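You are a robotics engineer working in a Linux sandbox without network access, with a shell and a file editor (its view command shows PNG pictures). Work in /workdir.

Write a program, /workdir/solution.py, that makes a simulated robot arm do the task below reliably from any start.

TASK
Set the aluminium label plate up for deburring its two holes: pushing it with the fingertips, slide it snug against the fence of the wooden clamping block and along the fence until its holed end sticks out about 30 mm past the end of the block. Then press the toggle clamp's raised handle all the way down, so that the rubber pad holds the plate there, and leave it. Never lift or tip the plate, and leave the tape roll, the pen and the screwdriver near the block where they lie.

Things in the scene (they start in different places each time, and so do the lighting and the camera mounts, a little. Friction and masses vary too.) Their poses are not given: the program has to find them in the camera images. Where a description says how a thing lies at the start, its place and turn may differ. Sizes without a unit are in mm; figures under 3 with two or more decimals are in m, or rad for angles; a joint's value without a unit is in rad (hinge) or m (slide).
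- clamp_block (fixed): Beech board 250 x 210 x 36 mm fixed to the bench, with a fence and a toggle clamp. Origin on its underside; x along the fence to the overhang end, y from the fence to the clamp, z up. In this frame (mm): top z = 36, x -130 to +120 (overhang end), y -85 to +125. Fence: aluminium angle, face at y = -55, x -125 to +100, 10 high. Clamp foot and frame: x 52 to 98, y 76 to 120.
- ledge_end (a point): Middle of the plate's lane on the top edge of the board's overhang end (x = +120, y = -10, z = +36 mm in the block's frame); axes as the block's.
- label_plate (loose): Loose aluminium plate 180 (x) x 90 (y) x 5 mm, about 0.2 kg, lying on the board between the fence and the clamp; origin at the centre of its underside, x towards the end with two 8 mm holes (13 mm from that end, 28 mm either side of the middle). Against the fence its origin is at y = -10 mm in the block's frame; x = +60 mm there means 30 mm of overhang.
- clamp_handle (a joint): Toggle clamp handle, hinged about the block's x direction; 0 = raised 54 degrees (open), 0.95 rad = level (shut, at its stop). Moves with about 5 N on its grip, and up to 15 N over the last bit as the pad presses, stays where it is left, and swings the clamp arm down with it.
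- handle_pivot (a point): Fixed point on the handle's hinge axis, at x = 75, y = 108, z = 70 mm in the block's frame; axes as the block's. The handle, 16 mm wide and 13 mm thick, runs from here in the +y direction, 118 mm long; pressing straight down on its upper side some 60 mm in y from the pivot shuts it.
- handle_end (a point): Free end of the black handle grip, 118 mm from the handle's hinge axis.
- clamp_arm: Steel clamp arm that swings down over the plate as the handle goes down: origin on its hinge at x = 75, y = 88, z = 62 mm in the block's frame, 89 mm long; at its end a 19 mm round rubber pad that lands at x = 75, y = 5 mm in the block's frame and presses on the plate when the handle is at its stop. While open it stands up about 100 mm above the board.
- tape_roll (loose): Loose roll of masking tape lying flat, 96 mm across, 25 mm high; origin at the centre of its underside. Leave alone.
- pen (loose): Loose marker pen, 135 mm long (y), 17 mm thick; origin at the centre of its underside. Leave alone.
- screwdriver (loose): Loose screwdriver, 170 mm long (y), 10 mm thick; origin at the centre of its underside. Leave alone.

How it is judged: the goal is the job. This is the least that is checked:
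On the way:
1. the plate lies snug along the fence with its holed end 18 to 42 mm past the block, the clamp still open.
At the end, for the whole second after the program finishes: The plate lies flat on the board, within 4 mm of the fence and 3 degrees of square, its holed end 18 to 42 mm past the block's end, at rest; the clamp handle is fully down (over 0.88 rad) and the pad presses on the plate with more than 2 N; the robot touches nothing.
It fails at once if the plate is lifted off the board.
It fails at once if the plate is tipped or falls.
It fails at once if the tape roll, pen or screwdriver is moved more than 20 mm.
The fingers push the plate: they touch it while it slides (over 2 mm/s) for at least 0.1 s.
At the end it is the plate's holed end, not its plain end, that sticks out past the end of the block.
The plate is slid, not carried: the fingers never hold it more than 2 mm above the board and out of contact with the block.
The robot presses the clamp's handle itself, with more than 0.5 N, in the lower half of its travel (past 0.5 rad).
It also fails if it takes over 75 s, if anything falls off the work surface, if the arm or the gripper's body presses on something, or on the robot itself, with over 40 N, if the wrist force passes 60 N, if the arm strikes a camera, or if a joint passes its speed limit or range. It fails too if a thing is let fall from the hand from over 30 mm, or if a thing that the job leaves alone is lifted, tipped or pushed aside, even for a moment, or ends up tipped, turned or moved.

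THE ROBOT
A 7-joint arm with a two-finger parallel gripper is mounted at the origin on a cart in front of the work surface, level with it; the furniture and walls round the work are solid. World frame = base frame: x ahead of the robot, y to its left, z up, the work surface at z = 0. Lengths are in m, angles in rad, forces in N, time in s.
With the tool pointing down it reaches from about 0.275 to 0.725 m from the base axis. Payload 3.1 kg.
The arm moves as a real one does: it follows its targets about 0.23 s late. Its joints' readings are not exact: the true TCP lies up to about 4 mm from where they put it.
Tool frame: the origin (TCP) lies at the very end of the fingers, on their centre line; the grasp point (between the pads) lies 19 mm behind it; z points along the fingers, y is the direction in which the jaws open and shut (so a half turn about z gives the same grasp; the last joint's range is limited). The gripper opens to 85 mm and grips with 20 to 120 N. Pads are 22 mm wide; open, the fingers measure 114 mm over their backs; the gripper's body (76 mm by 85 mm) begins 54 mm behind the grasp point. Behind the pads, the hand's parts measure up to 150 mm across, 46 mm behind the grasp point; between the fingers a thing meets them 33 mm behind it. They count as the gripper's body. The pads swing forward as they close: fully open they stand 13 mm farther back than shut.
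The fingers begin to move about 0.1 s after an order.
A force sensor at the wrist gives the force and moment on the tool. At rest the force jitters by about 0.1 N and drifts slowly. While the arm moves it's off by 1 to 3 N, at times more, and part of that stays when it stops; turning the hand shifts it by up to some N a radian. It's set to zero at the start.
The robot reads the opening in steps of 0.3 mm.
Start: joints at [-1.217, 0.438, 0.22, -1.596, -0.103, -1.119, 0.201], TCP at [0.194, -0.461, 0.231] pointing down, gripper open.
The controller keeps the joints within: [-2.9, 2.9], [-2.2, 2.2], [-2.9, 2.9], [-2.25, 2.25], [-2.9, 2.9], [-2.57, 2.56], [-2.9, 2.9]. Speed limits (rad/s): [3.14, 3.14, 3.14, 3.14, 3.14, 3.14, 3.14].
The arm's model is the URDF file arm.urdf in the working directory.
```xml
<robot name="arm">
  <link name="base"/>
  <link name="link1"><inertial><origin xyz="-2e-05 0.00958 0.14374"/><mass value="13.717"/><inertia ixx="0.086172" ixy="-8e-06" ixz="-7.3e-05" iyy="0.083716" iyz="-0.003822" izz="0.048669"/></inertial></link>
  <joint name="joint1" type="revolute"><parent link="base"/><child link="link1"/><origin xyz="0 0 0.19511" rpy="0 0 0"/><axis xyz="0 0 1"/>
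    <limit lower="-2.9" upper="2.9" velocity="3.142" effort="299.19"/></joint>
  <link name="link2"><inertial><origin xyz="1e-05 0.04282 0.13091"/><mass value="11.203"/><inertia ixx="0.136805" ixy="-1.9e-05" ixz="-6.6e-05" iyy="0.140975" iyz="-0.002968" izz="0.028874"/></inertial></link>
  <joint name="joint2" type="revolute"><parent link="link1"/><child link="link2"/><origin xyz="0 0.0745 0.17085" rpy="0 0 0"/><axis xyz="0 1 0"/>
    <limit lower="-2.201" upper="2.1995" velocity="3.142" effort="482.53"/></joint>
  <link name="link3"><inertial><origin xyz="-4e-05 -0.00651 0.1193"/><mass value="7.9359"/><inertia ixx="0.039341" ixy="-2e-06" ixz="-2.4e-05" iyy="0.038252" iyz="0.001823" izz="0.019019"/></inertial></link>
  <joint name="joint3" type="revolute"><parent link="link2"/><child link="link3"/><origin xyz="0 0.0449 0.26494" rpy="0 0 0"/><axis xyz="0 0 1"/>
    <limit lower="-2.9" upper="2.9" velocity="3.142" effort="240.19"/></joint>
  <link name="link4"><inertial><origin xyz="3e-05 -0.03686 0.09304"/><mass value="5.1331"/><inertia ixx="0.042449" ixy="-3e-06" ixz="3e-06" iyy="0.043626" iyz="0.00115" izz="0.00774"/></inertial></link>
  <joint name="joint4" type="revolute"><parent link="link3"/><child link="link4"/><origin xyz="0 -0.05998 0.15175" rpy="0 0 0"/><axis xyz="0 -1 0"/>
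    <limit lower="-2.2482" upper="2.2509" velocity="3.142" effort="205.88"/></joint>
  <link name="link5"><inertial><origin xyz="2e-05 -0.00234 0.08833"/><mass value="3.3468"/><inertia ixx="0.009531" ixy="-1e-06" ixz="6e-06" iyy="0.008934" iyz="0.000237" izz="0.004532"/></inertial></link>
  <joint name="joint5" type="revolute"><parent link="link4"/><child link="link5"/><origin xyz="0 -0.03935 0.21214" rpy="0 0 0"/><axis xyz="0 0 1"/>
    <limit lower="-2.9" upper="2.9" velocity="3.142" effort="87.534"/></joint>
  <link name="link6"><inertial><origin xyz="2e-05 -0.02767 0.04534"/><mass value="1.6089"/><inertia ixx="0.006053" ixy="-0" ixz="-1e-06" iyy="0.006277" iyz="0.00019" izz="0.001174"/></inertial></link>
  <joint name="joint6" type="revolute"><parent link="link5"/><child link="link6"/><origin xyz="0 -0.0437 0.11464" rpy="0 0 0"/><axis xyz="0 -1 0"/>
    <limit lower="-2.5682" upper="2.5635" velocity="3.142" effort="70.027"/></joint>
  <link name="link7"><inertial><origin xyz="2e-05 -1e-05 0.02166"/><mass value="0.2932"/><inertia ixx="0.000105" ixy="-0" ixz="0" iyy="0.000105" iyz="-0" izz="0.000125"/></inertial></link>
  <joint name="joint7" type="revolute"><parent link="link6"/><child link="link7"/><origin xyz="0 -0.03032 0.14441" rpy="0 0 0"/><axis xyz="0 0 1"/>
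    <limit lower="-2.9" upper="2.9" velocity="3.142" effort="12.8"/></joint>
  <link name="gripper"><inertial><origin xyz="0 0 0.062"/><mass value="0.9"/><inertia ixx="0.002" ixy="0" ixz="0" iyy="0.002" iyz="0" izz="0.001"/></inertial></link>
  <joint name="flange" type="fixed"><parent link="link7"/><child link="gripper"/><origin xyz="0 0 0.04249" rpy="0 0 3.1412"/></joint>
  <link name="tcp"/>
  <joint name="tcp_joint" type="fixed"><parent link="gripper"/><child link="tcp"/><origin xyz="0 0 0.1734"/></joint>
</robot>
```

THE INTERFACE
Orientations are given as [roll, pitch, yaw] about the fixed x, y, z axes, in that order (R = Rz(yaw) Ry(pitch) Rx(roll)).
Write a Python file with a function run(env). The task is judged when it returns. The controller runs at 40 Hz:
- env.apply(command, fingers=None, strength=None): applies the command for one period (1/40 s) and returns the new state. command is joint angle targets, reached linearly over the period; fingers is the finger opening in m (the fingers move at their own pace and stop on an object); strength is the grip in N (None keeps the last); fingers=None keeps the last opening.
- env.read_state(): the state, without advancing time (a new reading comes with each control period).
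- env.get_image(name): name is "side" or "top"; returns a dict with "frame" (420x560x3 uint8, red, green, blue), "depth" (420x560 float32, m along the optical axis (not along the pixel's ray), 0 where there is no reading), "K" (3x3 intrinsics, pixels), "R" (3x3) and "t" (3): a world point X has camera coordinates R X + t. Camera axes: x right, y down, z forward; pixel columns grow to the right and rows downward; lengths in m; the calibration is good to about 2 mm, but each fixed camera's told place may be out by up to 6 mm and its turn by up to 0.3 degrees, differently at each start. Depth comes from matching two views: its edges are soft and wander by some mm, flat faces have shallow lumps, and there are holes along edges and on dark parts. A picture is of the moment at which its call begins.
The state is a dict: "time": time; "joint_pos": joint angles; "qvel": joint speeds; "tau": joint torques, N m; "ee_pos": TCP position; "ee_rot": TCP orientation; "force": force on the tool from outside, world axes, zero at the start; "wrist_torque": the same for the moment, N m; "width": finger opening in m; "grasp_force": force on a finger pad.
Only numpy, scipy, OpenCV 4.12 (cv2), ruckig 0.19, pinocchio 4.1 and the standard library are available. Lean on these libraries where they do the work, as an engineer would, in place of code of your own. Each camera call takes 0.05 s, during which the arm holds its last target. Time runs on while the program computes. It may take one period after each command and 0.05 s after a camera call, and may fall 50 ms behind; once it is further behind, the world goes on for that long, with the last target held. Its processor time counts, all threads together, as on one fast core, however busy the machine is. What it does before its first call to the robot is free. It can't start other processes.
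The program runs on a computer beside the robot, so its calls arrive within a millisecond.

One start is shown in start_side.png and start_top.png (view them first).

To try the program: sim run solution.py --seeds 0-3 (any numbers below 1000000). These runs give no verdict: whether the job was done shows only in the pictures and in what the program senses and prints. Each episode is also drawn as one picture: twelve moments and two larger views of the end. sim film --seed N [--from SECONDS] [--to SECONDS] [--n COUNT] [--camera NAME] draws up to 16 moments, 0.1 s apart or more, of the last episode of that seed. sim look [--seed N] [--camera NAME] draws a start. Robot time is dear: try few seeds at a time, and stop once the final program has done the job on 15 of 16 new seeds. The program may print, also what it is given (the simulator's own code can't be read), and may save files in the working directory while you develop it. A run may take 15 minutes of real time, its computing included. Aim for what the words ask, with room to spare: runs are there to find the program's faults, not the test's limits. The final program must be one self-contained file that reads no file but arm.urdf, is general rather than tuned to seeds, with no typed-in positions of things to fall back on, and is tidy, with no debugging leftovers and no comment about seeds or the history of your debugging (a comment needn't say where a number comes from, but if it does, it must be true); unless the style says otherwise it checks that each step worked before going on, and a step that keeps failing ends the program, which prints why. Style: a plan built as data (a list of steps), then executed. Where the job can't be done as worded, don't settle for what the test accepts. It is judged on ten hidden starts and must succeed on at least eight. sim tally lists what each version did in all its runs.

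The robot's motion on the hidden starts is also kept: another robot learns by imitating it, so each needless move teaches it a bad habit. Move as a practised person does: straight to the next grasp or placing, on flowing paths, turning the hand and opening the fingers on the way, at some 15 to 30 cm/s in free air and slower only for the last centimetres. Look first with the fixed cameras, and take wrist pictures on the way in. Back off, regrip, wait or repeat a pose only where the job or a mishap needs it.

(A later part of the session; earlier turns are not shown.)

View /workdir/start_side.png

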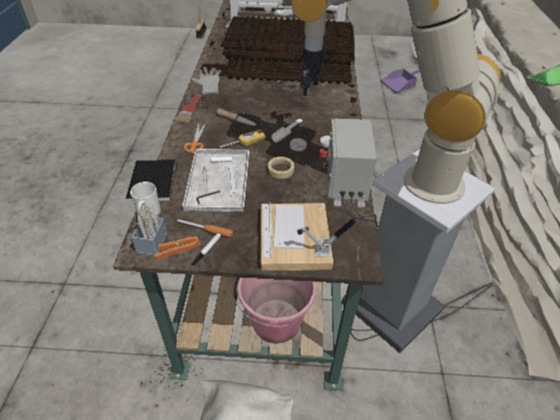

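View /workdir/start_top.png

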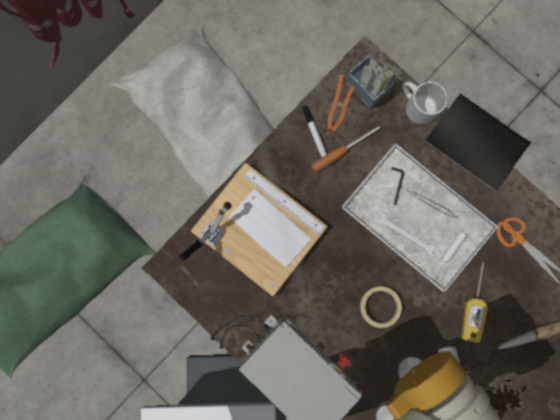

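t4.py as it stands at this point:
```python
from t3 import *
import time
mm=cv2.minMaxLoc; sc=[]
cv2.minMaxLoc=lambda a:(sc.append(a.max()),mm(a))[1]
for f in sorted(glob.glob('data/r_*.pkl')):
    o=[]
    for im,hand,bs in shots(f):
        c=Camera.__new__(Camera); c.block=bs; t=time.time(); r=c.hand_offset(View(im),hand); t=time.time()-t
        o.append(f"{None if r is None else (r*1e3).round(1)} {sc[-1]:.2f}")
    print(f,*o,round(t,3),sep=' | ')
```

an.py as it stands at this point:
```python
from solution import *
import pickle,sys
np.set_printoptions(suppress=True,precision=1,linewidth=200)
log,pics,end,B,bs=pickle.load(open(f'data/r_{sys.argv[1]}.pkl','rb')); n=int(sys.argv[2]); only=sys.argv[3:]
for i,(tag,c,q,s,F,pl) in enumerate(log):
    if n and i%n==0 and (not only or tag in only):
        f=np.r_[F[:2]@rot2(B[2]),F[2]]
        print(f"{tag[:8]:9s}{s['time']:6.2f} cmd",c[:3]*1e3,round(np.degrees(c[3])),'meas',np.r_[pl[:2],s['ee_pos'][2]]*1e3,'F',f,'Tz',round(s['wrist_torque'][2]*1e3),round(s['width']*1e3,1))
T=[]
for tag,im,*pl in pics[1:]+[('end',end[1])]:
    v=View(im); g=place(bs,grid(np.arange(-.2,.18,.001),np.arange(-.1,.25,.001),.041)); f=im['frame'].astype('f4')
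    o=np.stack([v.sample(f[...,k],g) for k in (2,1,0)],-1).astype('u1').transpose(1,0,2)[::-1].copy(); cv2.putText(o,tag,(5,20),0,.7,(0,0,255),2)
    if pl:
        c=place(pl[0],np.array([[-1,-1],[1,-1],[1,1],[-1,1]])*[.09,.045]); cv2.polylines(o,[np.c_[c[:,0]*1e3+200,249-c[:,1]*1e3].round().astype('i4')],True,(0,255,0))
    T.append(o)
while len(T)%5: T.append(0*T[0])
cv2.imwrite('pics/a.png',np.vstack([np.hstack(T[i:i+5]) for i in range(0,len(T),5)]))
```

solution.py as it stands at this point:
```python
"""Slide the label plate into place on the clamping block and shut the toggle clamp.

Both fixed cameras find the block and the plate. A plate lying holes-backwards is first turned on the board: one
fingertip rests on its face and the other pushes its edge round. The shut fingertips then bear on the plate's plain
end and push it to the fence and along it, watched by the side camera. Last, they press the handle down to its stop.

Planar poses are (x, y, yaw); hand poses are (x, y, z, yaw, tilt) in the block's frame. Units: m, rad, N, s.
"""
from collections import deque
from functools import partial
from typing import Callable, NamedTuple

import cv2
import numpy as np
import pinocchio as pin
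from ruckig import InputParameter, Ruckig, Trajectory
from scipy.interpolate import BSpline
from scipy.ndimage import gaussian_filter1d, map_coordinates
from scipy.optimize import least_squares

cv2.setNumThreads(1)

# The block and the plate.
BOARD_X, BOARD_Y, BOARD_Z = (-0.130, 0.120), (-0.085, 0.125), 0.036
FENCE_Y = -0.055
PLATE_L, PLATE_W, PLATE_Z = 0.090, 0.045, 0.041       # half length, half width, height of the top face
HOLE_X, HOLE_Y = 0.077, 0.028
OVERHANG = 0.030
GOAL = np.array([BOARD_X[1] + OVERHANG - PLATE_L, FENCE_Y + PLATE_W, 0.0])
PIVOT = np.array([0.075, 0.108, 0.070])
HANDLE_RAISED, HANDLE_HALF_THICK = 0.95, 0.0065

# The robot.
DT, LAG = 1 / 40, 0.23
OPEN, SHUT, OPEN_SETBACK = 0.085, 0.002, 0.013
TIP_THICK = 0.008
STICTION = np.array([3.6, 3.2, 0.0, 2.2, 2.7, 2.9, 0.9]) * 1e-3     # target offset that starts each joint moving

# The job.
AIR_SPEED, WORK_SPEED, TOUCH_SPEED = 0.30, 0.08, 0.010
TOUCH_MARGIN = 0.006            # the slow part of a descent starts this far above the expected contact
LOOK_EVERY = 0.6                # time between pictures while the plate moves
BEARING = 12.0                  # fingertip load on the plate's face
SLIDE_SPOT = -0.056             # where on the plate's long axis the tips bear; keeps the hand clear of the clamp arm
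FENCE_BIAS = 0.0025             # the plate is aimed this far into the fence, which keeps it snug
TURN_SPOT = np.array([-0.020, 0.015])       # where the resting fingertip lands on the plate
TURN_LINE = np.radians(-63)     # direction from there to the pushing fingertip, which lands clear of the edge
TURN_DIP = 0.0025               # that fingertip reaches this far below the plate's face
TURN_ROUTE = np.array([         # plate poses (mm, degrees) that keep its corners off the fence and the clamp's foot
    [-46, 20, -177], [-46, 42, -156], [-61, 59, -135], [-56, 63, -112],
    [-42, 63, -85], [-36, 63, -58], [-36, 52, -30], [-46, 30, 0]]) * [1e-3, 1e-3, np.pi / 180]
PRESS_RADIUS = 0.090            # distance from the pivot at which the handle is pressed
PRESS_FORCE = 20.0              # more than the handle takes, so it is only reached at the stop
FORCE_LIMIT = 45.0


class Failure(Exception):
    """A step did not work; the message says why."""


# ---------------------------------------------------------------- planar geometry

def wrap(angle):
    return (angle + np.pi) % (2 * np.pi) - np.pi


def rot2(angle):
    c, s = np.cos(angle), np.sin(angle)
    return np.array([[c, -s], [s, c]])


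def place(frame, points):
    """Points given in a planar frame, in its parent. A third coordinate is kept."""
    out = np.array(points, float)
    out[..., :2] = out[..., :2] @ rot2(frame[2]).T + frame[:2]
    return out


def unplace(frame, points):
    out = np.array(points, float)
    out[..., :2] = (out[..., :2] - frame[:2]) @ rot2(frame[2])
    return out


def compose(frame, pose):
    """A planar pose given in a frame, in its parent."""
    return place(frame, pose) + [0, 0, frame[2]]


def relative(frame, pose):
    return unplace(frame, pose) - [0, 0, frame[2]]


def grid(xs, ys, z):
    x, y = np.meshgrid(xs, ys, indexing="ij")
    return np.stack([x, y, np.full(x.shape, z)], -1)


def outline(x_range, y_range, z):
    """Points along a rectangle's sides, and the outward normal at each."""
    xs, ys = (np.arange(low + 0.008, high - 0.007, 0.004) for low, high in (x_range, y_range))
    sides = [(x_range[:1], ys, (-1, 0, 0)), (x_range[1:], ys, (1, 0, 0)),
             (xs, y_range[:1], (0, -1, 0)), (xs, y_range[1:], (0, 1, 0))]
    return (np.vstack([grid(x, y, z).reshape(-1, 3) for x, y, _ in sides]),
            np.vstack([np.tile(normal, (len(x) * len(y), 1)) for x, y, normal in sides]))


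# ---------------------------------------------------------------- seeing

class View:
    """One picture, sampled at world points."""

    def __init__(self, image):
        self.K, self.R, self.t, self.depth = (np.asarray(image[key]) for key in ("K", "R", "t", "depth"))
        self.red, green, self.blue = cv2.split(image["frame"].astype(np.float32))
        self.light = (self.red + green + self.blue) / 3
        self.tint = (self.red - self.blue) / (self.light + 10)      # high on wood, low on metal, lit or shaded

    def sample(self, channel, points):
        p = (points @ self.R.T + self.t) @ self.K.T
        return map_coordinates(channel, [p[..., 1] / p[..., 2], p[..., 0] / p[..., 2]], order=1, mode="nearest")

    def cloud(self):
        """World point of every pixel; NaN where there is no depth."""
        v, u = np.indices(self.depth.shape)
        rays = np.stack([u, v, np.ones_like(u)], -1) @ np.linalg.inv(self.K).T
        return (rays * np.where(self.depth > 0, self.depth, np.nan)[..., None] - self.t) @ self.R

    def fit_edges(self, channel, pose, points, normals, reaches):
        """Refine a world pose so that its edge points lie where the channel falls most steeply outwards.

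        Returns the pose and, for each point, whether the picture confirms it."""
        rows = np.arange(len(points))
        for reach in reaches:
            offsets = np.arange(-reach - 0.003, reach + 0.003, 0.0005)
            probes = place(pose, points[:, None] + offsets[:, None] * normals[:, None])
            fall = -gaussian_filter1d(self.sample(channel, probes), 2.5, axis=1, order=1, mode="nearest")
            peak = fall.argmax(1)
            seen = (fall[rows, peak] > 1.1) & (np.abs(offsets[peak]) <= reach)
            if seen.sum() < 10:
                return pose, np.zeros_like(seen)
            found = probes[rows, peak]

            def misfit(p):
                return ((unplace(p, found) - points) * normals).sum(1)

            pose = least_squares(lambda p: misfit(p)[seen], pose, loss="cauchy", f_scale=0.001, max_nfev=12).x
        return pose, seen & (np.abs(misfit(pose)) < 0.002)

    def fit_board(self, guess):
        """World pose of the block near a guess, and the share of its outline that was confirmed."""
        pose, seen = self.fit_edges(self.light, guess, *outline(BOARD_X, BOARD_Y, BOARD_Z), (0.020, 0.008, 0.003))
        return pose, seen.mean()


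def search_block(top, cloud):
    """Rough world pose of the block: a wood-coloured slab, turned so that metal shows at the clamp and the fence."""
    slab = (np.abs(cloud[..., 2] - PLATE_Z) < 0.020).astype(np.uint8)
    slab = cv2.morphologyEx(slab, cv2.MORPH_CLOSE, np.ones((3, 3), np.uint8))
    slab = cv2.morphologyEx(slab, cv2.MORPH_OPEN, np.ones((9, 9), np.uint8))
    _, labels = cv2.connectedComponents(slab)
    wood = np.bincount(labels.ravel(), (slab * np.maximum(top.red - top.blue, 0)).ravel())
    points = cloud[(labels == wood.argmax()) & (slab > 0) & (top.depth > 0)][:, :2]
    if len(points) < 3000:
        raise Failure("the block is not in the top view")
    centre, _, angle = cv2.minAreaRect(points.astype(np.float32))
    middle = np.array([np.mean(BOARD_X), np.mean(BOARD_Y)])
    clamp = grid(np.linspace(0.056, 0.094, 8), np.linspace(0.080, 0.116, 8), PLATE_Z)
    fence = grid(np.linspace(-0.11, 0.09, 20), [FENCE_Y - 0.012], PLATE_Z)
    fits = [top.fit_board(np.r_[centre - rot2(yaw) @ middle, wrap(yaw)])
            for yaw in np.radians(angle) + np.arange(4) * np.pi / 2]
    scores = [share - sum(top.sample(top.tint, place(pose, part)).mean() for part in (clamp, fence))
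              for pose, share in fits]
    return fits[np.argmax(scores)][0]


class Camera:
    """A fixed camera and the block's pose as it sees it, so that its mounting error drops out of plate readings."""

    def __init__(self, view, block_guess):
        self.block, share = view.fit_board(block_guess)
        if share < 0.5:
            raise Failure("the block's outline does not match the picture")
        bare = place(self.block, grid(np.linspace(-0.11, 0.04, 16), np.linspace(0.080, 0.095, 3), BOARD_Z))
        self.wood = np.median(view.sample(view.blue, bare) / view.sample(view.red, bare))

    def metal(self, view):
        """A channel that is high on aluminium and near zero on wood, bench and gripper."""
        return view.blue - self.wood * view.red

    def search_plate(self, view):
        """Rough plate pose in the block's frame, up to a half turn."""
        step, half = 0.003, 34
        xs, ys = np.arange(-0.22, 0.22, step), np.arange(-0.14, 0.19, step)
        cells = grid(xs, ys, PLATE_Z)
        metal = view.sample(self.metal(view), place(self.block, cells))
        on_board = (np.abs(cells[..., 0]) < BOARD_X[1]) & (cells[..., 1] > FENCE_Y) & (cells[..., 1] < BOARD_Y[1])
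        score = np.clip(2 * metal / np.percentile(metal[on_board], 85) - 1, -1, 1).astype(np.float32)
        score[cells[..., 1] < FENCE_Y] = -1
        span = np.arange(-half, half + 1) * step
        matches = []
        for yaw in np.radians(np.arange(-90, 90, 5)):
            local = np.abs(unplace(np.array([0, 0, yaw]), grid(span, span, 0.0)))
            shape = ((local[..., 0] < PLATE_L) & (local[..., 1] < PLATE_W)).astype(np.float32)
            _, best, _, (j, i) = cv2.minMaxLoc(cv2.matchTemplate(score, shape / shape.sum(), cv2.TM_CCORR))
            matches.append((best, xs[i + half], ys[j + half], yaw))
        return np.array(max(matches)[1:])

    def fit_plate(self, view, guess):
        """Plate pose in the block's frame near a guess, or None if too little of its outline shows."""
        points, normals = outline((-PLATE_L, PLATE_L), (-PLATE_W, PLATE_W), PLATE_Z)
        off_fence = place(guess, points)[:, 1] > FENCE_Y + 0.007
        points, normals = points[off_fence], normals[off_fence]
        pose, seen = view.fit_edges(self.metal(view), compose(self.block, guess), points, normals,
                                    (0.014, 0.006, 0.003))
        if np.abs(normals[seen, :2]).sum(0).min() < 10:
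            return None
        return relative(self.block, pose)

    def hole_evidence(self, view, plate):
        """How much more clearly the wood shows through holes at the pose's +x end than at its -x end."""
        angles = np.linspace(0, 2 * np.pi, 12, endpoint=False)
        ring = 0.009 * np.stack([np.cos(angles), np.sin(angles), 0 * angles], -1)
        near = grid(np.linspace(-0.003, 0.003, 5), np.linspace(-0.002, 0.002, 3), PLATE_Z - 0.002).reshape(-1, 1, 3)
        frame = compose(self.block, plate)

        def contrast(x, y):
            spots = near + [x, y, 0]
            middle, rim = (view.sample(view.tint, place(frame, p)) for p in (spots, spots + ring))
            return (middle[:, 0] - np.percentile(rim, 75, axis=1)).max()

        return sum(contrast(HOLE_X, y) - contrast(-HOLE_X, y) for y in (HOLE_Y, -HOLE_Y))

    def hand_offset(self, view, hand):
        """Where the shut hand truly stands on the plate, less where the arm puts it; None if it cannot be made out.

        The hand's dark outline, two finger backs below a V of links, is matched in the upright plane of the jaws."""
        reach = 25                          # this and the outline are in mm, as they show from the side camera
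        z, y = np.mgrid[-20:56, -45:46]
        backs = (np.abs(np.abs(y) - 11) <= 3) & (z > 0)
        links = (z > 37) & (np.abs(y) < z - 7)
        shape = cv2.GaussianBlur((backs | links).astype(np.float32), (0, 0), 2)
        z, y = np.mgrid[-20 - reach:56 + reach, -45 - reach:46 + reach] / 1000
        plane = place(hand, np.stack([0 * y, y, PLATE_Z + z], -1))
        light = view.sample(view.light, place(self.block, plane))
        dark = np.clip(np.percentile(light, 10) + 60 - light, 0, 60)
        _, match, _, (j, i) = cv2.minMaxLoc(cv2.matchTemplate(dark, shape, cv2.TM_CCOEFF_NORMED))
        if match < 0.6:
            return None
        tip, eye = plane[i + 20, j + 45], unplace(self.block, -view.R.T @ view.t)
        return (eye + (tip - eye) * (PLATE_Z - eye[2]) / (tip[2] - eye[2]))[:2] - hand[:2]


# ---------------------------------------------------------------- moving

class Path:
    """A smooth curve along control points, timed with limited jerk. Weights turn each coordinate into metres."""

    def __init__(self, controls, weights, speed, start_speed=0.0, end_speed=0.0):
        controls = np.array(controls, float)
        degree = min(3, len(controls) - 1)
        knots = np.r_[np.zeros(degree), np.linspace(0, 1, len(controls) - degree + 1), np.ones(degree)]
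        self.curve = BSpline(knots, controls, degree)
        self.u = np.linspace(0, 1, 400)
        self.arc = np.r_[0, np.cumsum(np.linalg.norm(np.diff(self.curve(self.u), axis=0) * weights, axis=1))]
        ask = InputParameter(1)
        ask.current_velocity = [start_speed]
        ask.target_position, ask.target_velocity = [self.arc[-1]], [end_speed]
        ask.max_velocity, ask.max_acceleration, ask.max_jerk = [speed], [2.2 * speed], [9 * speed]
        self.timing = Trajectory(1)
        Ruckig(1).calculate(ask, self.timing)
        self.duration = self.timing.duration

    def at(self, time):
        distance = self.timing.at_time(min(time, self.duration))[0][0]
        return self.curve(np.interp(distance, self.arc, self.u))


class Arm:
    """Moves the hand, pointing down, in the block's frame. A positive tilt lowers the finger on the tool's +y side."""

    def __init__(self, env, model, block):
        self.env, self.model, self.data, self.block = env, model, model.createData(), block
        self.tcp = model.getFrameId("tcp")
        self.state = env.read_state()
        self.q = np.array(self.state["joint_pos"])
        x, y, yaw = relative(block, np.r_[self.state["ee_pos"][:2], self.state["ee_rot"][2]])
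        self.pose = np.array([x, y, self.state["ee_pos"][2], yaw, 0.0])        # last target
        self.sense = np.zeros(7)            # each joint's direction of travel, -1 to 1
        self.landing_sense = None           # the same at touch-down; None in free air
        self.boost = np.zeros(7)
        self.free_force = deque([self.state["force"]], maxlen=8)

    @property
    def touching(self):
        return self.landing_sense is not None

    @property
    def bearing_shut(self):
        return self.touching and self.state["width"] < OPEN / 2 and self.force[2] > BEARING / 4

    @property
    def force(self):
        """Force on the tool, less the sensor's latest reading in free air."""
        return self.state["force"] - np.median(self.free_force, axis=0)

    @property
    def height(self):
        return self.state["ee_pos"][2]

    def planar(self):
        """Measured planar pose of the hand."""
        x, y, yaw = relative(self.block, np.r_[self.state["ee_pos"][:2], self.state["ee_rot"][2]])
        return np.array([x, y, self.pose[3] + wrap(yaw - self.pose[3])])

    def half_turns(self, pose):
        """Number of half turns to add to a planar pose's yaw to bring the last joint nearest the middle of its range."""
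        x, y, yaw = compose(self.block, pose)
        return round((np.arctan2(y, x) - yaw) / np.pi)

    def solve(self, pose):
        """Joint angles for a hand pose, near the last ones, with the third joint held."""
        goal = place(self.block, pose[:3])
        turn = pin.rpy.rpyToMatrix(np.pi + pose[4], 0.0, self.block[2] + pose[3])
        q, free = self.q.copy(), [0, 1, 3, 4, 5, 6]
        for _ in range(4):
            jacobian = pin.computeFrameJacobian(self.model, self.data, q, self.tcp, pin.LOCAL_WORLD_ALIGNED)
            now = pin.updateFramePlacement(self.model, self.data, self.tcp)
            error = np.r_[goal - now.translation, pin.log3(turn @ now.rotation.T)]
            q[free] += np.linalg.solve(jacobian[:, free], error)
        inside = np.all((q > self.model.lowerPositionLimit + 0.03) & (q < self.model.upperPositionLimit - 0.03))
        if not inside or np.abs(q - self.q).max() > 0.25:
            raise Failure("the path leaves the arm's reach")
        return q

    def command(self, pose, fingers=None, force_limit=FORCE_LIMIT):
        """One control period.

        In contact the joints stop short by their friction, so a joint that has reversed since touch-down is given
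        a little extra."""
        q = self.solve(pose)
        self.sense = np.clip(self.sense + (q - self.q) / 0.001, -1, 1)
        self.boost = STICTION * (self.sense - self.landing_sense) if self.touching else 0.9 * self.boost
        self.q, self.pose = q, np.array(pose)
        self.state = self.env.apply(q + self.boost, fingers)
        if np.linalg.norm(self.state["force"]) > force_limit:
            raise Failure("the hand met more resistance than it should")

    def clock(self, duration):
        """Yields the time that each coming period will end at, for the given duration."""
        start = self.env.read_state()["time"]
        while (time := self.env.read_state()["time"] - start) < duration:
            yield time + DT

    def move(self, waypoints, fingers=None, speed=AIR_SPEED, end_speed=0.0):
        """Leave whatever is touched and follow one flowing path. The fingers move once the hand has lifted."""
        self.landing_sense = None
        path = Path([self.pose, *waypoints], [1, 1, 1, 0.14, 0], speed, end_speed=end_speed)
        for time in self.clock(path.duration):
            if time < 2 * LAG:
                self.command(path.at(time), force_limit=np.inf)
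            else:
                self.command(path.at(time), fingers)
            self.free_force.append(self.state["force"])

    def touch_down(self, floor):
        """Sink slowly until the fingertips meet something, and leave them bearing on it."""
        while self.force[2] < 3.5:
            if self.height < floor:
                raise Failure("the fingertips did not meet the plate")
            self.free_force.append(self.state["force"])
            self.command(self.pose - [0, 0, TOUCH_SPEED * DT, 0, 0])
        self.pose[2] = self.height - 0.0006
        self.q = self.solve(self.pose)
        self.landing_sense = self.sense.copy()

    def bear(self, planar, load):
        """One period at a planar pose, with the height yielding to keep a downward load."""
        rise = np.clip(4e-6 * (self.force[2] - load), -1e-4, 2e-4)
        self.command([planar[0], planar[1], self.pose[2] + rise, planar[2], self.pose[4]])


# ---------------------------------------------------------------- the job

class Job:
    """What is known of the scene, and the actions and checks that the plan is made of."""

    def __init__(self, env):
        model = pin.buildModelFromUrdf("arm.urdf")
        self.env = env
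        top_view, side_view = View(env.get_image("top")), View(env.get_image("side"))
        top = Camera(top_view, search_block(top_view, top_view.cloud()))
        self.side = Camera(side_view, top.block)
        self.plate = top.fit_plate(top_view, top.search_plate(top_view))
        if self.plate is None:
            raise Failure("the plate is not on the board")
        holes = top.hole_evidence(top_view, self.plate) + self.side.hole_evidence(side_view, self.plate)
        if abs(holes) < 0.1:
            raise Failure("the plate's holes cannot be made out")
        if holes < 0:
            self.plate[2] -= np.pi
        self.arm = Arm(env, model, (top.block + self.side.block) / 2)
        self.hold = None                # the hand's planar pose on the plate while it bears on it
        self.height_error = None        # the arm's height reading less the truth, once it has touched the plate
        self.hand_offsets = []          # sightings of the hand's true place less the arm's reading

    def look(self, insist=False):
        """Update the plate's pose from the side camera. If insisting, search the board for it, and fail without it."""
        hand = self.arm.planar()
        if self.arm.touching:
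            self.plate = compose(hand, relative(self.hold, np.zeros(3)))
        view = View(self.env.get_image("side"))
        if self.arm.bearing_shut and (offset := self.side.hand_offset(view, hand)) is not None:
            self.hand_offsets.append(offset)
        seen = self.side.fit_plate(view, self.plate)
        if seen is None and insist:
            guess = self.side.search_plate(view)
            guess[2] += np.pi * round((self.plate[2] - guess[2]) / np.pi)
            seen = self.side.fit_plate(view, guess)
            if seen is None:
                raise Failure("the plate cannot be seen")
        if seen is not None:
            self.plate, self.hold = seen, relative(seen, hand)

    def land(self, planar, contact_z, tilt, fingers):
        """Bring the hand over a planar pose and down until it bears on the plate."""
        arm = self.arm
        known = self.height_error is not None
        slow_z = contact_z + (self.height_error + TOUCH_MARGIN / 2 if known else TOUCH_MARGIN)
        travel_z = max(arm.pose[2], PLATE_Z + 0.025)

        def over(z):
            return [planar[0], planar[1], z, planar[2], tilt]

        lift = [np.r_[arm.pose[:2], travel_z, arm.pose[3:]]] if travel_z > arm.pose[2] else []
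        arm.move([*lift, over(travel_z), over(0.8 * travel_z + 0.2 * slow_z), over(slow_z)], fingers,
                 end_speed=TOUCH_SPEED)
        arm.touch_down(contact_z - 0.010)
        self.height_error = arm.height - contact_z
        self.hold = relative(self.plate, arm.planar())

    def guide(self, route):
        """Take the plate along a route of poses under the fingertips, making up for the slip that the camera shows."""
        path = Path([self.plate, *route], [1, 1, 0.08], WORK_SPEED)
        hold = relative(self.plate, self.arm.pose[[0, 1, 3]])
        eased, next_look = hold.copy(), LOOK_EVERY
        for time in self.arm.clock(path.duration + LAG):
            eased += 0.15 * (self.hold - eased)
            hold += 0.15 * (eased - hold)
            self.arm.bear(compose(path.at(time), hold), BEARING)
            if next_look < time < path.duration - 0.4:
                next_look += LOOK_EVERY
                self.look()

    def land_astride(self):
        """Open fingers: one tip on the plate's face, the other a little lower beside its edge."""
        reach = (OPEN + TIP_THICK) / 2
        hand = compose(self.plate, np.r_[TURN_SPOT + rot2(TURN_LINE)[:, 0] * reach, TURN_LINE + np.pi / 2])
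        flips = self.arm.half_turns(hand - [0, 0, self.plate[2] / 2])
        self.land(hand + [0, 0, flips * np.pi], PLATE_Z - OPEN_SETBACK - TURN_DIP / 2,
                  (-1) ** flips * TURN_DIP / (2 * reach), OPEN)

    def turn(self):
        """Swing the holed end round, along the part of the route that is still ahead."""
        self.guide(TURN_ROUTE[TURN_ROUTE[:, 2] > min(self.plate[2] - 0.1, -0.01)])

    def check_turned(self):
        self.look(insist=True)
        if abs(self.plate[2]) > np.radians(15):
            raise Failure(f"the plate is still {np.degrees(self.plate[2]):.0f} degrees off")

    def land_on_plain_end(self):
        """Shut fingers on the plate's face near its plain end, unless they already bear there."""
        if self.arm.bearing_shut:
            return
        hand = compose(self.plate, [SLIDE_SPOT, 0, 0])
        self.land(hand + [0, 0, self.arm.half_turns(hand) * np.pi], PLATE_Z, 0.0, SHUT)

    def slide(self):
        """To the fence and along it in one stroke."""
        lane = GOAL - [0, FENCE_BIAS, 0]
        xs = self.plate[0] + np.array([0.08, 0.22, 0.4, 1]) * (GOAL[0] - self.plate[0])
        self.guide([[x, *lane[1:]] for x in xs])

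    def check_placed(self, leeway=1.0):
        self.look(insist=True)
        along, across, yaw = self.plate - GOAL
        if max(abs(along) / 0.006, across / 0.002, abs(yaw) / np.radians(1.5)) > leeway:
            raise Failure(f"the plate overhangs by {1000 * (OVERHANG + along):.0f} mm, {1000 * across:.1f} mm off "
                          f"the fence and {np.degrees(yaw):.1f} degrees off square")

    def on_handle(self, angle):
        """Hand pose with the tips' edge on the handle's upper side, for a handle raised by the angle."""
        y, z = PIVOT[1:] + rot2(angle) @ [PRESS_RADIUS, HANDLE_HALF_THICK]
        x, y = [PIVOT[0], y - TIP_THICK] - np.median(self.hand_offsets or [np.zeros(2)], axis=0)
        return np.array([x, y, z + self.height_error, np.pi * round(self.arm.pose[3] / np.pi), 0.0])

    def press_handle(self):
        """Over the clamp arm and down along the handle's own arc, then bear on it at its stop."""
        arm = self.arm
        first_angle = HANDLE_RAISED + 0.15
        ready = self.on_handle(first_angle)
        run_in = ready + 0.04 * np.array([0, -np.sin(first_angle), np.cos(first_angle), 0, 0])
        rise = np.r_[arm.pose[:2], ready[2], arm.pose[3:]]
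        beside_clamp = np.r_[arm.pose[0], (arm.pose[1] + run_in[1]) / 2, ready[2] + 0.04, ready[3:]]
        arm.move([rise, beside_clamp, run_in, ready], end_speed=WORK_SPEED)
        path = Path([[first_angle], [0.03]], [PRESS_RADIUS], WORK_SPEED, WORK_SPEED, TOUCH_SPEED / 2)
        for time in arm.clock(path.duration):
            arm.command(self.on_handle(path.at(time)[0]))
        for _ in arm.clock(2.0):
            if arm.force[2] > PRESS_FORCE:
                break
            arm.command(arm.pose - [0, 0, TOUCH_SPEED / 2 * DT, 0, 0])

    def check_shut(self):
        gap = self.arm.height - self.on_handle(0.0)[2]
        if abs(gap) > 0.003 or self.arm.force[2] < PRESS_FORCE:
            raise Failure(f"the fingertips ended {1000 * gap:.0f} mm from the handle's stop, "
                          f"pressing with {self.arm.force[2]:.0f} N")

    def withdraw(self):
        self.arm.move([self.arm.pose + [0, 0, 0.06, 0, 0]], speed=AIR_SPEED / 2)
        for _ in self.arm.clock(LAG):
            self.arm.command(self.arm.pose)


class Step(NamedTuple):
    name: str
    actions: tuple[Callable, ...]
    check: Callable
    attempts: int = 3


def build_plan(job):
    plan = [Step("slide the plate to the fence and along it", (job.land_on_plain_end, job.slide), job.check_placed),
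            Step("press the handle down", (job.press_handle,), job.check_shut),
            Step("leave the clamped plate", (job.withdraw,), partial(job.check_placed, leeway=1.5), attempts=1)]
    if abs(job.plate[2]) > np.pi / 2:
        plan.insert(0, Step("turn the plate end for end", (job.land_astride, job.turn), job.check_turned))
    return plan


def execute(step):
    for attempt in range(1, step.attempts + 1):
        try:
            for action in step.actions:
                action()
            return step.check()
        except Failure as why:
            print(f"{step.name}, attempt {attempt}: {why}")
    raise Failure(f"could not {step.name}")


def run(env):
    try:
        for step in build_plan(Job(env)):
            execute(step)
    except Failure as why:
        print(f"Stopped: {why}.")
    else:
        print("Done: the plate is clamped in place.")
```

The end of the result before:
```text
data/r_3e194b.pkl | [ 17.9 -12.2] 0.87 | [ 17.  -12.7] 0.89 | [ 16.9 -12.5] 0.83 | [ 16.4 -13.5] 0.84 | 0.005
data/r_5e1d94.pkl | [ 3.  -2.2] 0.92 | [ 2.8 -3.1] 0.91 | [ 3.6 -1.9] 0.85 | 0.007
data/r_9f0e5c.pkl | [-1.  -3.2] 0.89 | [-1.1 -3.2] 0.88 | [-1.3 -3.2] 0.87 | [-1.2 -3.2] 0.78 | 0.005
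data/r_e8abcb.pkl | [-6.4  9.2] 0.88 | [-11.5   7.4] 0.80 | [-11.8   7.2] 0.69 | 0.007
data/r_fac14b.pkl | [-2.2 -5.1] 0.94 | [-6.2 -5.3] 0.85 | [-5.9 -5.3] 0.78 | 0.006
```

```bash
cd /workdir; python - <<'E'
s=open('solution.py').read()
def rep(a,b):
    global s
    assert s.count(a)==1,a
    s=s.replace(a,b)
rep("+ 60 - light, 0, 60)","+ 45 - light, 0, 45)")
rep("""        for step in build_plan(Job(env)):
""","""        job = Job(env)
        for step in build_plan(job):
""")
rep('''        print("Done: the plate is clamped in place.")''','''        print(f"Done: the clamp is shut and {job.placing()}.")''')
a=s.index("    def check_placed"); b=s.index("    def on_handle")
s=s[:a]+'''    def placing(self):
        along, across, yaw = self.plate - GOAL
        return (f"the plate overhangs by {1000 * (OVERHANG + along):.0f} mm, {1000 * across:.1f} mm off the fence "
                f"and {np.degrees(yaw):.1f} degrees off square")

    def check_placed(self, leeway=1.0):
        self.look(insist=True)
        along, across, yaw = self.plate - GOAL
        if max(abs(along) / 0.006, across / 0.002, abs(yaw) / np.radians(1.5)) > leeway:
            raise Failure(self.placing())

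'''+s[b:]
rep('''end and push it to the fence and along it, watched by the side camera. Last, they press the handle down to its stop.''','''end and push it to the fence and along it. The side camera follows the plate meanwhile, and also shows where the hand
truly is, which aims the last step: pressing the handle down to its stop.''')
rep("""        \"\"\"Number of half turns to add to a planar pose's yaw to bring the last joint nearest the middle of its range.\"\"\"""","""        \"\"\"Half turns to add to a planar pose's yaw to bring the last joint nearest the middle of its range.\"\"\"""")
rep('''    def __init__(self, env):
        model = pin.buildModelFromUrdf("arm.urdf")
''','''    def __init__(self, env):
        """Survey the bench with both cameras."""
        model = pin.buildModelFromUrdf("arm.urdf")
''')
open('solution.py','w').write(s)
E
python t4.py; sed -n '/^# -* moving/,$p' solution.py; awk 'length>120' solution.py
(cat solution.py dbg_tail.py; tail -3 inj1.py) > i.py; mv i.py inj1.py; sim run inj1.py --seeds 2; python an.py 3e194b 3 press_handle
```

```text
data/r_3e194b.pkl | [ 17.9 -12.2] 0.83 | [ 17.  -12.7] 0.86 | [ 16.  -12.7] 0.81 | [ 16.4 -13.5] 0.81 | 0.006
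data/r_5e1d94.pkl | [ 2.1 -2.5] 0.91 | [ 2.8 -3.1] 0.90 | [ 3.6 -1.9] 0.85 | 0.008
data/r_9f0e5c.pkl | [-2.  -3.4] 0.89 | [-2.1 -3.5] 0.89 | [-1.3 -3.2] 0.87 | [-1.2 -3.2] 0.79 | 0.006
data/r_e8abcb.pkl | [-7.3  8.1] 0.89 | [-11.5   7.4] 0.82 | [-12.7   7.1] 0.71 | 0.007
data/r_fac14b.pkl | [-3.3 -5.1] 0.93 | [-7.3 -5.3] 0.85 | [-5.9 -5.3] 0.78 | 0.005
# ---------------------------------------------------------------- moving

class Path:
    """A smooth curve along control points, timed with limited jerk. Weights turn each coordinate into metres."""

    def __init__(self, controls, weights, speed, start_speed=0.0, end_speed=0.0):
        controls = np.array(controls, float)
        degree = min(3, len(controls) - 1)
        knots = np.r_[np.zeros(degree), np.linspace(0, 1, len(controls) - degree + 1), np.ones(degree)]
        self.curve = BSpline(knots, controls, degree)
        self.u = np.linspace(0, 1, 400)
        self.arc = np.r_[0, np.cumsum(np.linalg.norm(np.diff(self.curve(self.u), axis=0) * weights, axis=1))]
        ask = InputParameter(1)
        ask.current_velocity = [start_speed]
        ask.target_position, ask.target_velocity = [self.arc[-1]], [end_speed]
        ask.max_velocity, ask.max_acceleration, ask.max_jerk = [speed], [2.2 * speed], [9 * speed]
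        self.timing = Trajectory(1)
        Ruckig(1).calculate(ask, self.timing)
        self.duration = self.timing.duration

    def at(self, time):
        distance = self.timing.at_time(min(time, self.duration))[0][0]
        return self.curve(np.interp(distance, self.arc, self.u))


class Arm:
    """Moves the hand, pointing down, in the block's frame. A positive tilt lowers the finger on the tool's +y side."""

    def __init__(self, env, model, block):
        self.env, self.model, self.data, self.block = env, model, model.createData(), block
        self.tcp = model.getFrameId("tcp")
        self.state = env.read_state()
        self.q = np.array(self.state["joint_pos"])
        x, y, yaw = relative(block, np.r_[self.state["ee_pos"][:2], self.state["ee_rot"][2]])
        self.pose = np.array([x, y, self.state["ee_pos"][2], yaw, 0.0])        # last target
        self.sense = np.zeros(7)            # each joint's direction of travel, -1 to 1
        self.landing_sense = None           # the same at touch-down; None in free air
        self.boost = np.zeros(7)
        self.free_force = deque([self.state["force"]], maxlen=8)

    @property
    def touching(self):
        return self.landing_sense is not None

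    @property
    def bearing_shut(self):
        return self.touching and self.state["width"] < OPEN / 2 and self.force[2] > BEARING / 4

    @property
    def force(self):
        """Force on the tool, less the sensor's latest reading in free air."""
        return self.state["force"] - np.median(self.free_force, axis=0)

    @property
    def height(self):
        return self.state["ee_pos"][2]

    def planar(self):
        """Measured planar pose of the hand."""
        x, y, yaw = relative(self.block, np.r_[self.state["ee_pos"][:2], self.state["ee_rot"][2]])
        return np.array([x, y, self.pose[3] + wrap(yaw - self.pose[3])])

    def half_turns(self, pose):
        """Half turns to add to a planar pose's yaw to bring the last joint nearest the middle of its range."""
        x, y, yaw = compose(self.block, pose)
        return round((np.arctan2(y, x) - yaw) / np.pi)

    def solve(self, pose):
        """Joint angles for a hand pose, near the last ones, with the third joint held."""
        goal = place(self.block, pose[:3])
        turn = pin.rpy.rpyToMatrix(np.pi + pose[4], 0.0, self.block[2] + pose[3])
        q, free = self.q.copy(), [0, 1, 3, 4, 5, 6]
        for _ in range(4):
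            jacobian = pin.computeFrameJacobian(self.model, self.data, q, self.tcp, pin.LOCAL_WORLD_ALIGNED)
            now = pin.updateFramePlacement(self.model, self.data, self.tcp)
            error = np.r_[goal - now.translation, pin.log3(turn @ now.rotation.T)]
            q[free] += np.linalg.solve(jacobian[:, free], error)
        inside = np.all((q > self.model.lowerPositionLimit + 0.03) & (q < self.model.upperPositionLimit - 0.03))
        if not inside or np.abs(q - self.q).max() > 0.25:
            raise Failure("the path leaves the arm's reach")
        return q

    def command(self, pose, fingers=None, force_limit=FORCE_LIMIT):
        """One control period.

        In contact the joints stop short by their friction, so a joint that has reversed since touch-down is given
        a little extra."""
        q = self.solve(pose)
        self.sense = np.clip(self.sense + (q - self.q) / 0.001, -1, 1)
        self.boost = STICTION * (self.sense - self.landing_sense) if self.touching else 0.9 * self.boost
        self.q, self.pose = q, np.array(pose)
        self.state = self.env.apply(q + self.boost, fingers)
        if np.linalg.norm(self.state["force"]) > force_limit:
            raise Failure("the hand met more resistance than it should")

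    def clock(self, duration):
        """Yields the time that each coming period will end at, for the given duration."""
        start = self.env.read_state()["time"]
        while (time := self.env.read_state()["time"] - start) < duration:
            yield time + DT

    def move(self, waypoints, fingers=None, speed=AIR_SPEED, end_speed=0.0):
        """Leave whatever is touched and follow one flowing path. The fingers move once the hand has lifted."""
        self.landing_sense = None
        path = Path([self.pose, *waypoints], [1, 1, 1, 0.14, 0], speed, end_speed=end_speed)
        for time in self.clock(path.duration):
            if time < 2 * LAG:
                self.command(path.at(time), force_limit=np.inf)
            else:
                self.command(path.at(time), fingers)
            self.free_force.append(self.state["force"])

    def touch_down(self, floor):
        """Sink slowly until the fingertips meet something, and leave them bearing on it."""
        while self.force[2] < 3.5:
            if self.height < floor:
                raise Failure("the fingertips did not meet the plate")
            self.free_force.append(self.state["force"])
            self.command(self.pose - [0, 0, TOUCH_SPEED * DT, 0, 0])
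        self.pose[2] = self.height - 0.0006
        self.q = self.solve(self.pose)
        self.landing_sense = self.sense.copy()

    def bear(self, planar, load):
        """One period at a planar pose, with the height yielding to keep a downward load."""
        rise = np.clip(4e-6 * (self.force[2] - load), -1e-4, 2e-4)
        self.command([planar[0], planar[1], self.pose[2] + rise, planar[2], self.pose[4]])


# ---------------------------------------------------------------- the job

class Job:
    """What is known of the scene, and the actions and checks that the plan is made of."""

    def __init__(self, env):
        """Survey the bench with both cameras."""
        model = pin.buildModelFromUrdf("arm.urdf")
        self.env = env
        top_view, side_view = View(env.get_image("top")), View(env.get_image("side"))
        top = Camera(top_view, search_block(top_view, top_view.cloud()))
        self.side = Camera(side_view, top.block)
        self.plate = top.fit_plate(top_view, top.search_plate(top_view))
        if self.plate is None:
            raise Failure("the plate is not on the board")
        holes = top.hole_evidence(top_view, self.plate) + self.side.hole_evidence(side_view, self.plate)
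        if abs(holes) < 0.1:
            raise Failure("the plate's holes cannot be made out")
        if holes < 0:
            self.plate[2] -= np.pi
        self.arm = Arm(env, model, (top.block + self.side.block) / 2)
        self.hold = None                # the hand's planar pose on the plate while it bears on it
        self.height_error = None        # the arm's height reading less the truth, once it has touched the plate
        self.hand_offsets = []          # sightings of the hand's true place less the arm's reading

    def look(self, insist=False):
        """Update the plate's pose from the side camera. If insisting, search the board for it, and fail without it."""
        hand = self.arm.planar()
        if self.arm.touching:
            self.plate = compose(hand, relative(self.hold, np.zeros(3)))
        view = View(self.env.get_image("side"))
        if self.arm.bearing_shut and (offset := self.side.hand_offset(view, hand)) is not None:
            self.hand_offsets.append(offset)
        seen = self.side.fit_plate(view, self.plate)
        if seen is None and insist:
            guess = self.side.search_plate(view)
            guess[2] += np.pi * round((self.plate[2] - guess[2]) / np.pi)
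            seen = self.side.fit_plate(view, guess)
            if seen is None:
                raise Failure("the plate cannot be seen")
        if seen is not None:
            self.plate, self.hold = seen, relative(seen, hand)

    def land(self, planar, contact_z, tilt, fingers):
        """Bring the hand over a planar pose and down until it bears on the plate."""
        arm = self.arm
        known = self.height_error is not None
        slow_z = contact_z + (self.height_error + TOUCH_MARGIN / 2 if known else TOUCH_MARGIN)
        travel_z = max(arm.pose[2], PLATE_Z + 0.025)

        def over(z):
            return [planar[0], planar[1], z, planar[2], tilt]

        lift = [np.r_[arm.pose[:2], travel_z, arm.pose[3:]]] if travel_z > arm.pose[2] else []
        arm.move([*lift, over(travel_z), over(0.8 * travel_z + 0.2 * slow_z), over(slow_z)], fingers,
                 end_speed=TOUCH_SPEED)
        arm.touch_down(contact_z - 0.010)
        self.height_error = arm.height - contact_z
        self.hold = relative(self.plate, arm.planar())

    def guide(self, route):
        """Take the plate along a route of poses under the fingertips, making up for the slip that the camera shows."""
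        path = Path([self.plate, *route], [1, 1, 0.08], WORK_SPEED)
        hold = relative(self.plate, self.arm.pose[[0, 1, 3]])
        eased, next_look = hold.copy(), LOOK_EVERY
        for time in self.arm.clock(path.duration + LAG):
            eased += 0.15 * (self.hold - eased)
            hold += 0.15 * (eased - hold)
            self.arm.bear(compose(path.at(time), hold), BEARING)
            if next_look < time < path.duration - 0.4:
                next_look += LOOK_EVERY
                self.look()

    def land_astride(self):
        """Open fingers: one tip on the plate's face, the other a little lower beside its edge."""
        reach = (OPEN + TIP_THICK) / 2
        hand = compose(self.plate, np.r_[TURN_SPOT + rot2(TURN_LINE)[:, 0] * reach, TURN_LINE + np.pi / 2])
        flips = self.arm.half_turns(hand - [0, 0, self.plate[2] / 2])
        self.land(hand + [0, 0, flips * np.pi], PLATE_Z - OPEN_SETBACK - TURN_DIP / 2,
                  (-1) ** flips * TURN_DIP / (2 * reach), OPEN)

    def turn(self):
        """Swing the holed end round, along the part of the route that is still ahead."""
        self.guide(TURN_ROUTE[TURN_ROUTE[:, 2] > min(self.plate[2] - 0.1, -0.01)])

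    def check_turned(self):
        self.look(insist=True)
        if abs(self.plate[2]) > np.radians(15):
            raise Failure(f"the plate is still {np.degrees(self.plate[2]):.0f} degrees off")

    def land_on_plain_end(self):
        """Shut fingers on the plate's face near its plain end, unless they already bear there."""
        if self.arm.bearing_shut:
            return
        hand = compose(self.plate, [SLIDE_SPOT, 0, 0])
        self.land(hand + [0, 0, self.arm.half_turns(hand) * np.pi], PLATE_Z, 0.0, SHUT)

    def slide(self):
        """To the fence and along it in one stroke."""
        lane = GOAL - [0, FENCE_BIAS, 0]
        xs = self.plate[0] + np.array([0.08, 0.22, 0.4, 1]) * (GOAL[0] - self.plate[0])
        self.guide([[x, *lane[1:]] for x in xs])

    def placing(self):
        along, across, yaw = self.plate - GOAL
        return (f"the plate overhangs by {1000 * (OVERHANG + along):.0f} mm, {1000 * across:.1f} mm off the fence "
                f"and {np.degrees(yaw):.1f} degrees off square")

    def check_placed(self, leeway=1.0):
        self.look(insist=True)
        along, across, yaw = self.plate - GOAL
        if max(abs(along) / 0.006, across / 0.002, abs(yaw) / np.radians(1.5)) > leeway:
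            raise Failure(self.placing())

    def on_handle(self, angle):
        """Hand pose with the tips' edge on the handle's upper side, for a handle raised by the angle."""
        y, z = PIVOT[1:] + rot2(angle) @ [PRESS_RADIUS, HANDLE_HALF_THICK]
        x, y = [PIVOT[0], y - TIP_THICK] - np.median(self.hand_offsets or [np.zeros(2)], axis=0)
        return np.array([x, y, z + self.height_error, np.pi * round(self.arm.pose[3] / np.pi), 0.0])

    def press_handle(self):
        """Over the clamp arm and down along the handle's own arc, then bear on it at its stop."""
        arm = self.arm
        first_angle = HANDLE_RAISED + 0.15
        ready = self.on_handle(first_angle)
        run_in = ready + 0.04 * np.array([0, -np.sin(first_angle), np.cos(first_angle), 0, 0])
        rise = np.r_[arm.pose[:2], ready[2], arm.pose[3:]]
        beside_clamp = np.r_[arm.pose[0], (arm.pose[1] + run_in[1]) / 2, ready[2] + 0.04, ready[3:]]
        arm.move([rise, beside_clamp, run_in, ready], end_speed=WORK_SPEED)
        path = Path([[first_angle], [0.03]], [PRESS_RADIUS], WORK_SPEED, WORK_SPEED, TOUCH_SPEED / 2)
        for time in arm.clock(path.duration):
            arm.command(self.on_handle(path.at(time)[0]))
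        for _ in arm.clock(2.0):
            if arm.force[2] > PRESS_FORCE:
                break
            arm.command(arm.pose - [0, 0, TOUCH_SPEED / 2 * DT, 0, 0])

    def check_shut(self):
        gap = self.arm.height - self.on_handle(0.0)[2]
        if abs(gap) > 0.003 or self.arm.force[2] < PRESS_FORCE:
            raise Failure(f"the fingertips ended {1000 * gap:.0f} mm from the handle's stop, "
                          f"pressing with {self.arm.force[2]:.0f} N")

    def withdraw(self):
        self.arm.move([self.arm.pose + [0, 0, 0.06, 0, 0]], speed=AIR_SPEED / 2)
        for _ in self.arm.clock(LAG):
            self.arm.command(self.arm.pose)


class Step(NamedTuple):
    name: str
    actions: tuple[Callable, ...]
    check: Callable
    attempts: int = 3


def build_plan(job):
    plan = [Step("slide the plate to the fence and along it", (job.land_on_plain_end, job.slide), job.check_placed),
            Step("press the handle down", (job.press_handle,), job.check_shut),
            Step("leave the clamped plate", (job.withdraw,), partial(job.check_placed, leeway=1.5), attempts=1)]
    if abs(job.plate[2]) > np.pi / 2:
        plan.insert(0, Step("turn the plate end for end", (job.land_astride, job.turn), job.check_turned))
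    return plan


def execute(step):
    for attempt in range(1, step.attempts + 1):
        try:
            for action in step.actions:
                action()
            return step.check()
        except Failure as why:
            print(f"{step.name}, attempt {attempt}: {why}")
    raise Failure(f"could not {step.name}")


def run(env):
    try:
        job = Job(env)
        for step in build_plan(job):
            execute(step)
    except Failure as why:
        print(f"Stopped: {why}.")
    else:
        print(f"Done: the clamp is shut and {job.placing()}.")
seed 2: ran (19.4 s, 0.1 s of it while the program computed)
  peaks (forces smoothed over 0.04 s; joint_speed as a share of its limit): {'wrist_N': 28.55, 'joint_speed': 0.4}
  printed:
      look turn t=4.53 True [ -28.7   17.  -179.7] vs guess [ 2.3 -0.7 -1.5]
      look turn t=5.15 True [ -47.    36.6 -159.6] vs guess [-2.4 -5.6 -4.5]
      look turn t=5.72 True [ -56.6   44.4 -126.8] vs guess [ -4.  -12.2   0.6]
      look turn t=6.35 True [-43.3  47.5 -92.6] vs guess [ -2.2 -11.9  -1.7]
      look turn t=6.92 True [-34.9  45.4 -61. ] vs guess [ -2.6 -11.9  -1.5]
      look turn t=7.55 True [-36.8  31.5 -23.9] vs guess [ -2.2 -13.5   1.4]
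      look check_turned t=8.40 True [-43.6  20.2   0.3] vs guess [-1.8 -8.8  0.2]
      look slide t=10.75 True [-43.4  15.5   2.7] vs guess [-1.3  2.8  2.5]
      look slide t=11.32 True [-17.4  -9.5   0.1] vs guess [-1.1  1.  -0.8]
      look slide t=11.93 True [29.7 -9.9 -0. ] vs guess [-0.7  0.3  0.2]
      look check_placed t=12.62 True [58.7 -9.9  0.1] vs guess [2. 0. 0.]
      look check_placed t=17.95 True [58.7 -9.8 -0.1] vs guess [-0.   0.1 -0.2]
    Done: the clamp is shut and the plate overhangs by 29 mm, 0.2 mm off the fence and -0.1 degrees off square.
      land_astride: 3.7s Fz -2..5 Fxy<2;  turn: 4.2s Fz 5..20 Fxy<6;  land_on_plain_end: 1.7s Fz -15..17 Fxy<3;  slide: 2.4s Fz 6..23 Fxy<10;  press_handle: 3.9s Fz -13..20 Fxy<8;  withdraw: 1.4s Fz -27..25 Fxy<10;
      3e194b (np.float64(-1.6), np.float64(0.3))
seed 2 drawn, picture: /workdir/pics/film_16_2.png
1 run
press_ha  12.70 cmd [  7.1 -14.8  40. ] -2 meas [  4.1 -12.3  39.1] F [-4.7  7.  13.6] Tz -40 2.1
press_ha  12.78 cmd [  7.1 -14.8  40.4] -2 meas [  4.2 -12.3  39.1] F [-4.5  6.9 12.9] Tz -35 2.1
press_ha  12.85 cmd [  7.1 -14.8  42.4] -2 meas [  4.2 -12.3  39.1] F [0.  0.4 0.1] Tz -39 2.1
press_ha  12.93 cmd [  7.1 -14.8  47. ] -2 meas [  4.2 -12.3  39.1] F [-0.   0.1  0. ] Tz -36 2.1
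press_ha  13.00 cmd [  7.1 -14.6  55.2] -2 meas [  4.2 -12.3  39.1] F [ 2.5 -2.8 -3.8] Tz -30 2.1
press_ha  13.07 cmd [  7.2 -14.1  67.1] -2 meas [  3.9 -12.   39.4] F [  4.3  -6.9 -12.8] Tz 7 2.1
press_ha  13.15 cmd [  7.2 -13.   82.6] -2 meas [  2.6 -11.   43.8] F [ 0.6 -2.4 -5.6] Tz 1 2.1
press_ha  13.22 cmd [  7.3 -10.5 101.4] -2 meas [  3.7 -11.9  54.7] F [ 0.  -0.1 -0.4] Tz -8 2.1
press_ha  13.30 cmd [  7.6  -5.9 122.1] -2 meas [  4.5 -13.4  69.6] F [0.1 1.6 1.1] Tz 4 2.1
press_ha  13.38 cmd [  8.4   2.  142.9] -1 meas [  4.4 -13.   85.9] F [-0.1 -1.4 -0.4] Tz 11 2.1
press_ha  13.45 cmd [ 10.4  15.1 160.9] -1 meas [  4.6 -10.  103.8] F [-1.3 -0.2  0.4] Tz 1 2.1
press_ha  13.53 cmd [ 14.8  33.7 172.5] -1 meas [  5.2  -4.9 123. ] F [0.2 0.3 0.1] Tz 3 2.1
press_ha  13.60 cmd [ 22.4  54.3 176.7] 0 meas [  8.8   2.5 142.6] F [-2.  -1.4  0.7] Tz -7 2.1
press_ha  13.68 cmd [ 32.2  74.2 176.6] 0 meas [ 13.7  14.7 158.9] F [-0.1 -0.7  1.1] Tz 9 2.1
press_ha  13.75 cmd [ 41.7  92.4 173.4] 0 meas [ 19.4  32.1 168.5] F [ 0.4  0.1 -1. ] Tz 8 2.1
press_ha  13.82 cmd [ 49.2 108.4 168.7] 0 meas [ 26.7  51.1 173.3] F [-0.1  0.1 -0.9] Tz -2 2.1
press_ha  13.90 cmd [ 54.1 121.5 163.7] 0 meas [ 33.4  70.5 174.1] F [0.8 1.5 1.6] Tz 10 2.1
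press_ha  13.97 cmd [ 56.6 131.6 159.4] 0 meas [ 41.4  87.6 172.1] F [0.9 0.9 0.3] Tz -3 2.1
press_ha  14.05 cmd [ 57.8 139.  155.9] 0 meas [ 47.5 103.  168.6] F [ 0.6  0.1 -0.2] Tz 1 2.1
press_ha  14.12 cmd [ 58.2 145.  152.9] 0 meas [ 51.7 115.9 164.7] F [ 0.9 -0.2 -0.5] Tz 4 2.1
press_ha  14.20 cmd [ 58.3 149.6 150.7] 0 meas [ 54.5 126.3 160.9] F [-1.1  0.1 -0.1] Tz 1 2.1
press_ha  14.28 cmd [ 58.3 155.  148.1] 0 meas [ 56.2 135.1 157.1] F [-0.8  0.9 -0.8] Tz 5 2.1
press_ha  14.35 cmd [ 58.3 160.2 145.1] 0 meas [ 57.  142.3 153.8] F [-1.  -0.1 -1. ] Tz -3 2.1
press_ha  14.43 cmd [ 58.3 165.2 141.8] 0 meas [ 57.6 148.7 150.9] F [-0.7 -0.5 -0.2] Tz 9 2.1
press_ha  14.50 cmd [ 58.3 170.  138.1] 0 meas [ 57.9 154.2 148. ] F [-0.8 -0.2 -0.4] Tz -4 2.1
press_ha  14.57 cmd [ 58.3 174.5 134.1] 0 meas [ 58.1 159.2 145. ] F [-2.1 -1.   2.5] Tz 13 2.1
press_ha  14.65 cmd [ 58.3 178.7 129.9] 0 meas [ 58.1 163.8 141.8] F [-1.9 -2.1  2.4] Tz 5 2.1
press_ha  14.72 cmd [ 58.3 182.7 125.3] 0 meas [ 58.2 168.5 138.5] F [-2.2 -4.2 -0.2] Tz 4 1.8
press_ha  14.80 cmd [ 58.3 186.3 120.6] 0 meas [ 58.5 172.9 135.5] F [-3.  -4.   0.3] Tz 5 1.8
press_ha  14.88 cmd [ 58.3 189.6 115.5] 0 meas [ 59.1 177.1 132.3] F [-3.1 -3.9  0.9] Tz 23 1.8
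press_ha  14.95 cmd [ 58.3 192.6 110.3] 0 meas [ 59.1 181.4 127.3] F [-4.2 -2.4  2.5] Tz 12 1.8
press_ha  15.03 cmd [ 58.3 195.2 104.9] 0 meas [ 59.  185.7 121.6] F [-3.4 -0.9  3.6] Tz 10 1.8
press_ha  15.10 cmd [ 58.3 197.5  99.4] 0 meas [ 58.9 189.4 115.9] F [-2.4  2.2  4.1] Tz 12 2.1
press_ha  15.18 cmd [ 58.3 199.2  94. ] 0 meas [ 58.9 192.5 110.2] F [-1.6  2.5  4. ] Tz 0 2.1
press_ha  15.25 cmd [ 58.3 200.5  89.2] 0 meas [ 58.8 195.1 104.6] F [-1.8  3.2  3.8] Tz 3 2.1
press_ha  15.32 cmd [ 58.3 201.4  85.1] 0 meas [ 58.8 197.2  99.1] F [-0.8  3.   4.6] Tz -1 2.1
press_ha  15.40 cmd [ 58.3 201.9  82. ] 0 meas [ 58.7 198.9  94. ] F [-0.4  2.3  4.1] Tz -1 2.1
press_ha  15.47 cmd [ 58.3 202.2  79.9] 0 meas [ 58.7 200.1  89.5] F [-0.8  2.2  4.1] Tz -9 2.1
press_ha  15.55 cmd [ 58.3 202.4  78.6] 0 meas [ 58.6 200.9  85.7] F [0.3 2.3 3.3] Tz -8 2.1
press_ha  15.62 cmd [ 58.3 202.4  78. ] 0 meas [ 58.6 201.4  82.9] F [0.6 1.7 3.3] Tz -11 2.1
press_ha  15.70 cmd [ 58.3 202.5  77.6] 0 meas [ 58.6 201.8  80.9] F [0.9 1.7 3.4] Tz -13 2.1
press_ha  15.78 cmd [ 58.3 202.5  77.2] 0 meas [ 58.6 201.9  79.6] F [1.  1.6 3. ] Tz -7 2.1
press_ha  15.85 cmd [ 58.3 202.5  76.8] 0 meas [ 58.6 202.1  78.7] F [0.9 1.8 3.1] Tz -10 2.1
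press_ha  15.93 cmd [ 58.3 202.5  76.5] 0 meas [ 58.6 202.1  78.1] F [1.3 1.6 3.3] Tz -8 2.1
press_ha  16.00 cmd [ 58.3 202.5  76.1] 0 meas [ 58.6 202.2  77.6] F [0.9 1.3 3. ] Tz -3 2.1
press_ha  16.07 cmd [ 58.3 202.5  75.7] 0 meas [ 58.6 202.2  77.1] F [1.2 1.5 3.1] Tz -6 2.1
press_ha  16.15 cmd [ 58.3 202.5  75.3] 0 meas [ 58.6 202.3  76.6] F [1.1 1.3 2.9] Tz -6 2.1
press_ha  16.23 cmd [ 58.3 202.5  75. ] 0 meas [ 58.6 202.3  76.2] F [1.5 1.3 4.4] Tz -4 2.1
press_ha  16.30 cmd [ 58.3 202.5  74.6] 0 meas [ 58.6 202.3  76. ] F [1.1 2.2 8.2] Tz 4 2.1
press_ha  16.38 cmd [ 58.3 202.5  74.2] 0 meas [ 58.6 202.3  75.8] F [ 0.3  3.  11.6] Tz 18 2.1
press_ha  16.45 cmd [ 58.3 202.5  73.8] 0 meas [ 58.6 202.3  75.7] F [-0.4  4.  15.3] Tz 2 2.1
press_ha  16.52 cmd [ 58.3 202.5  73.5] 0 meas [ 58.7 202.3  75.5] F [-1.   4.6 19. ] Tz -7 2.1
```

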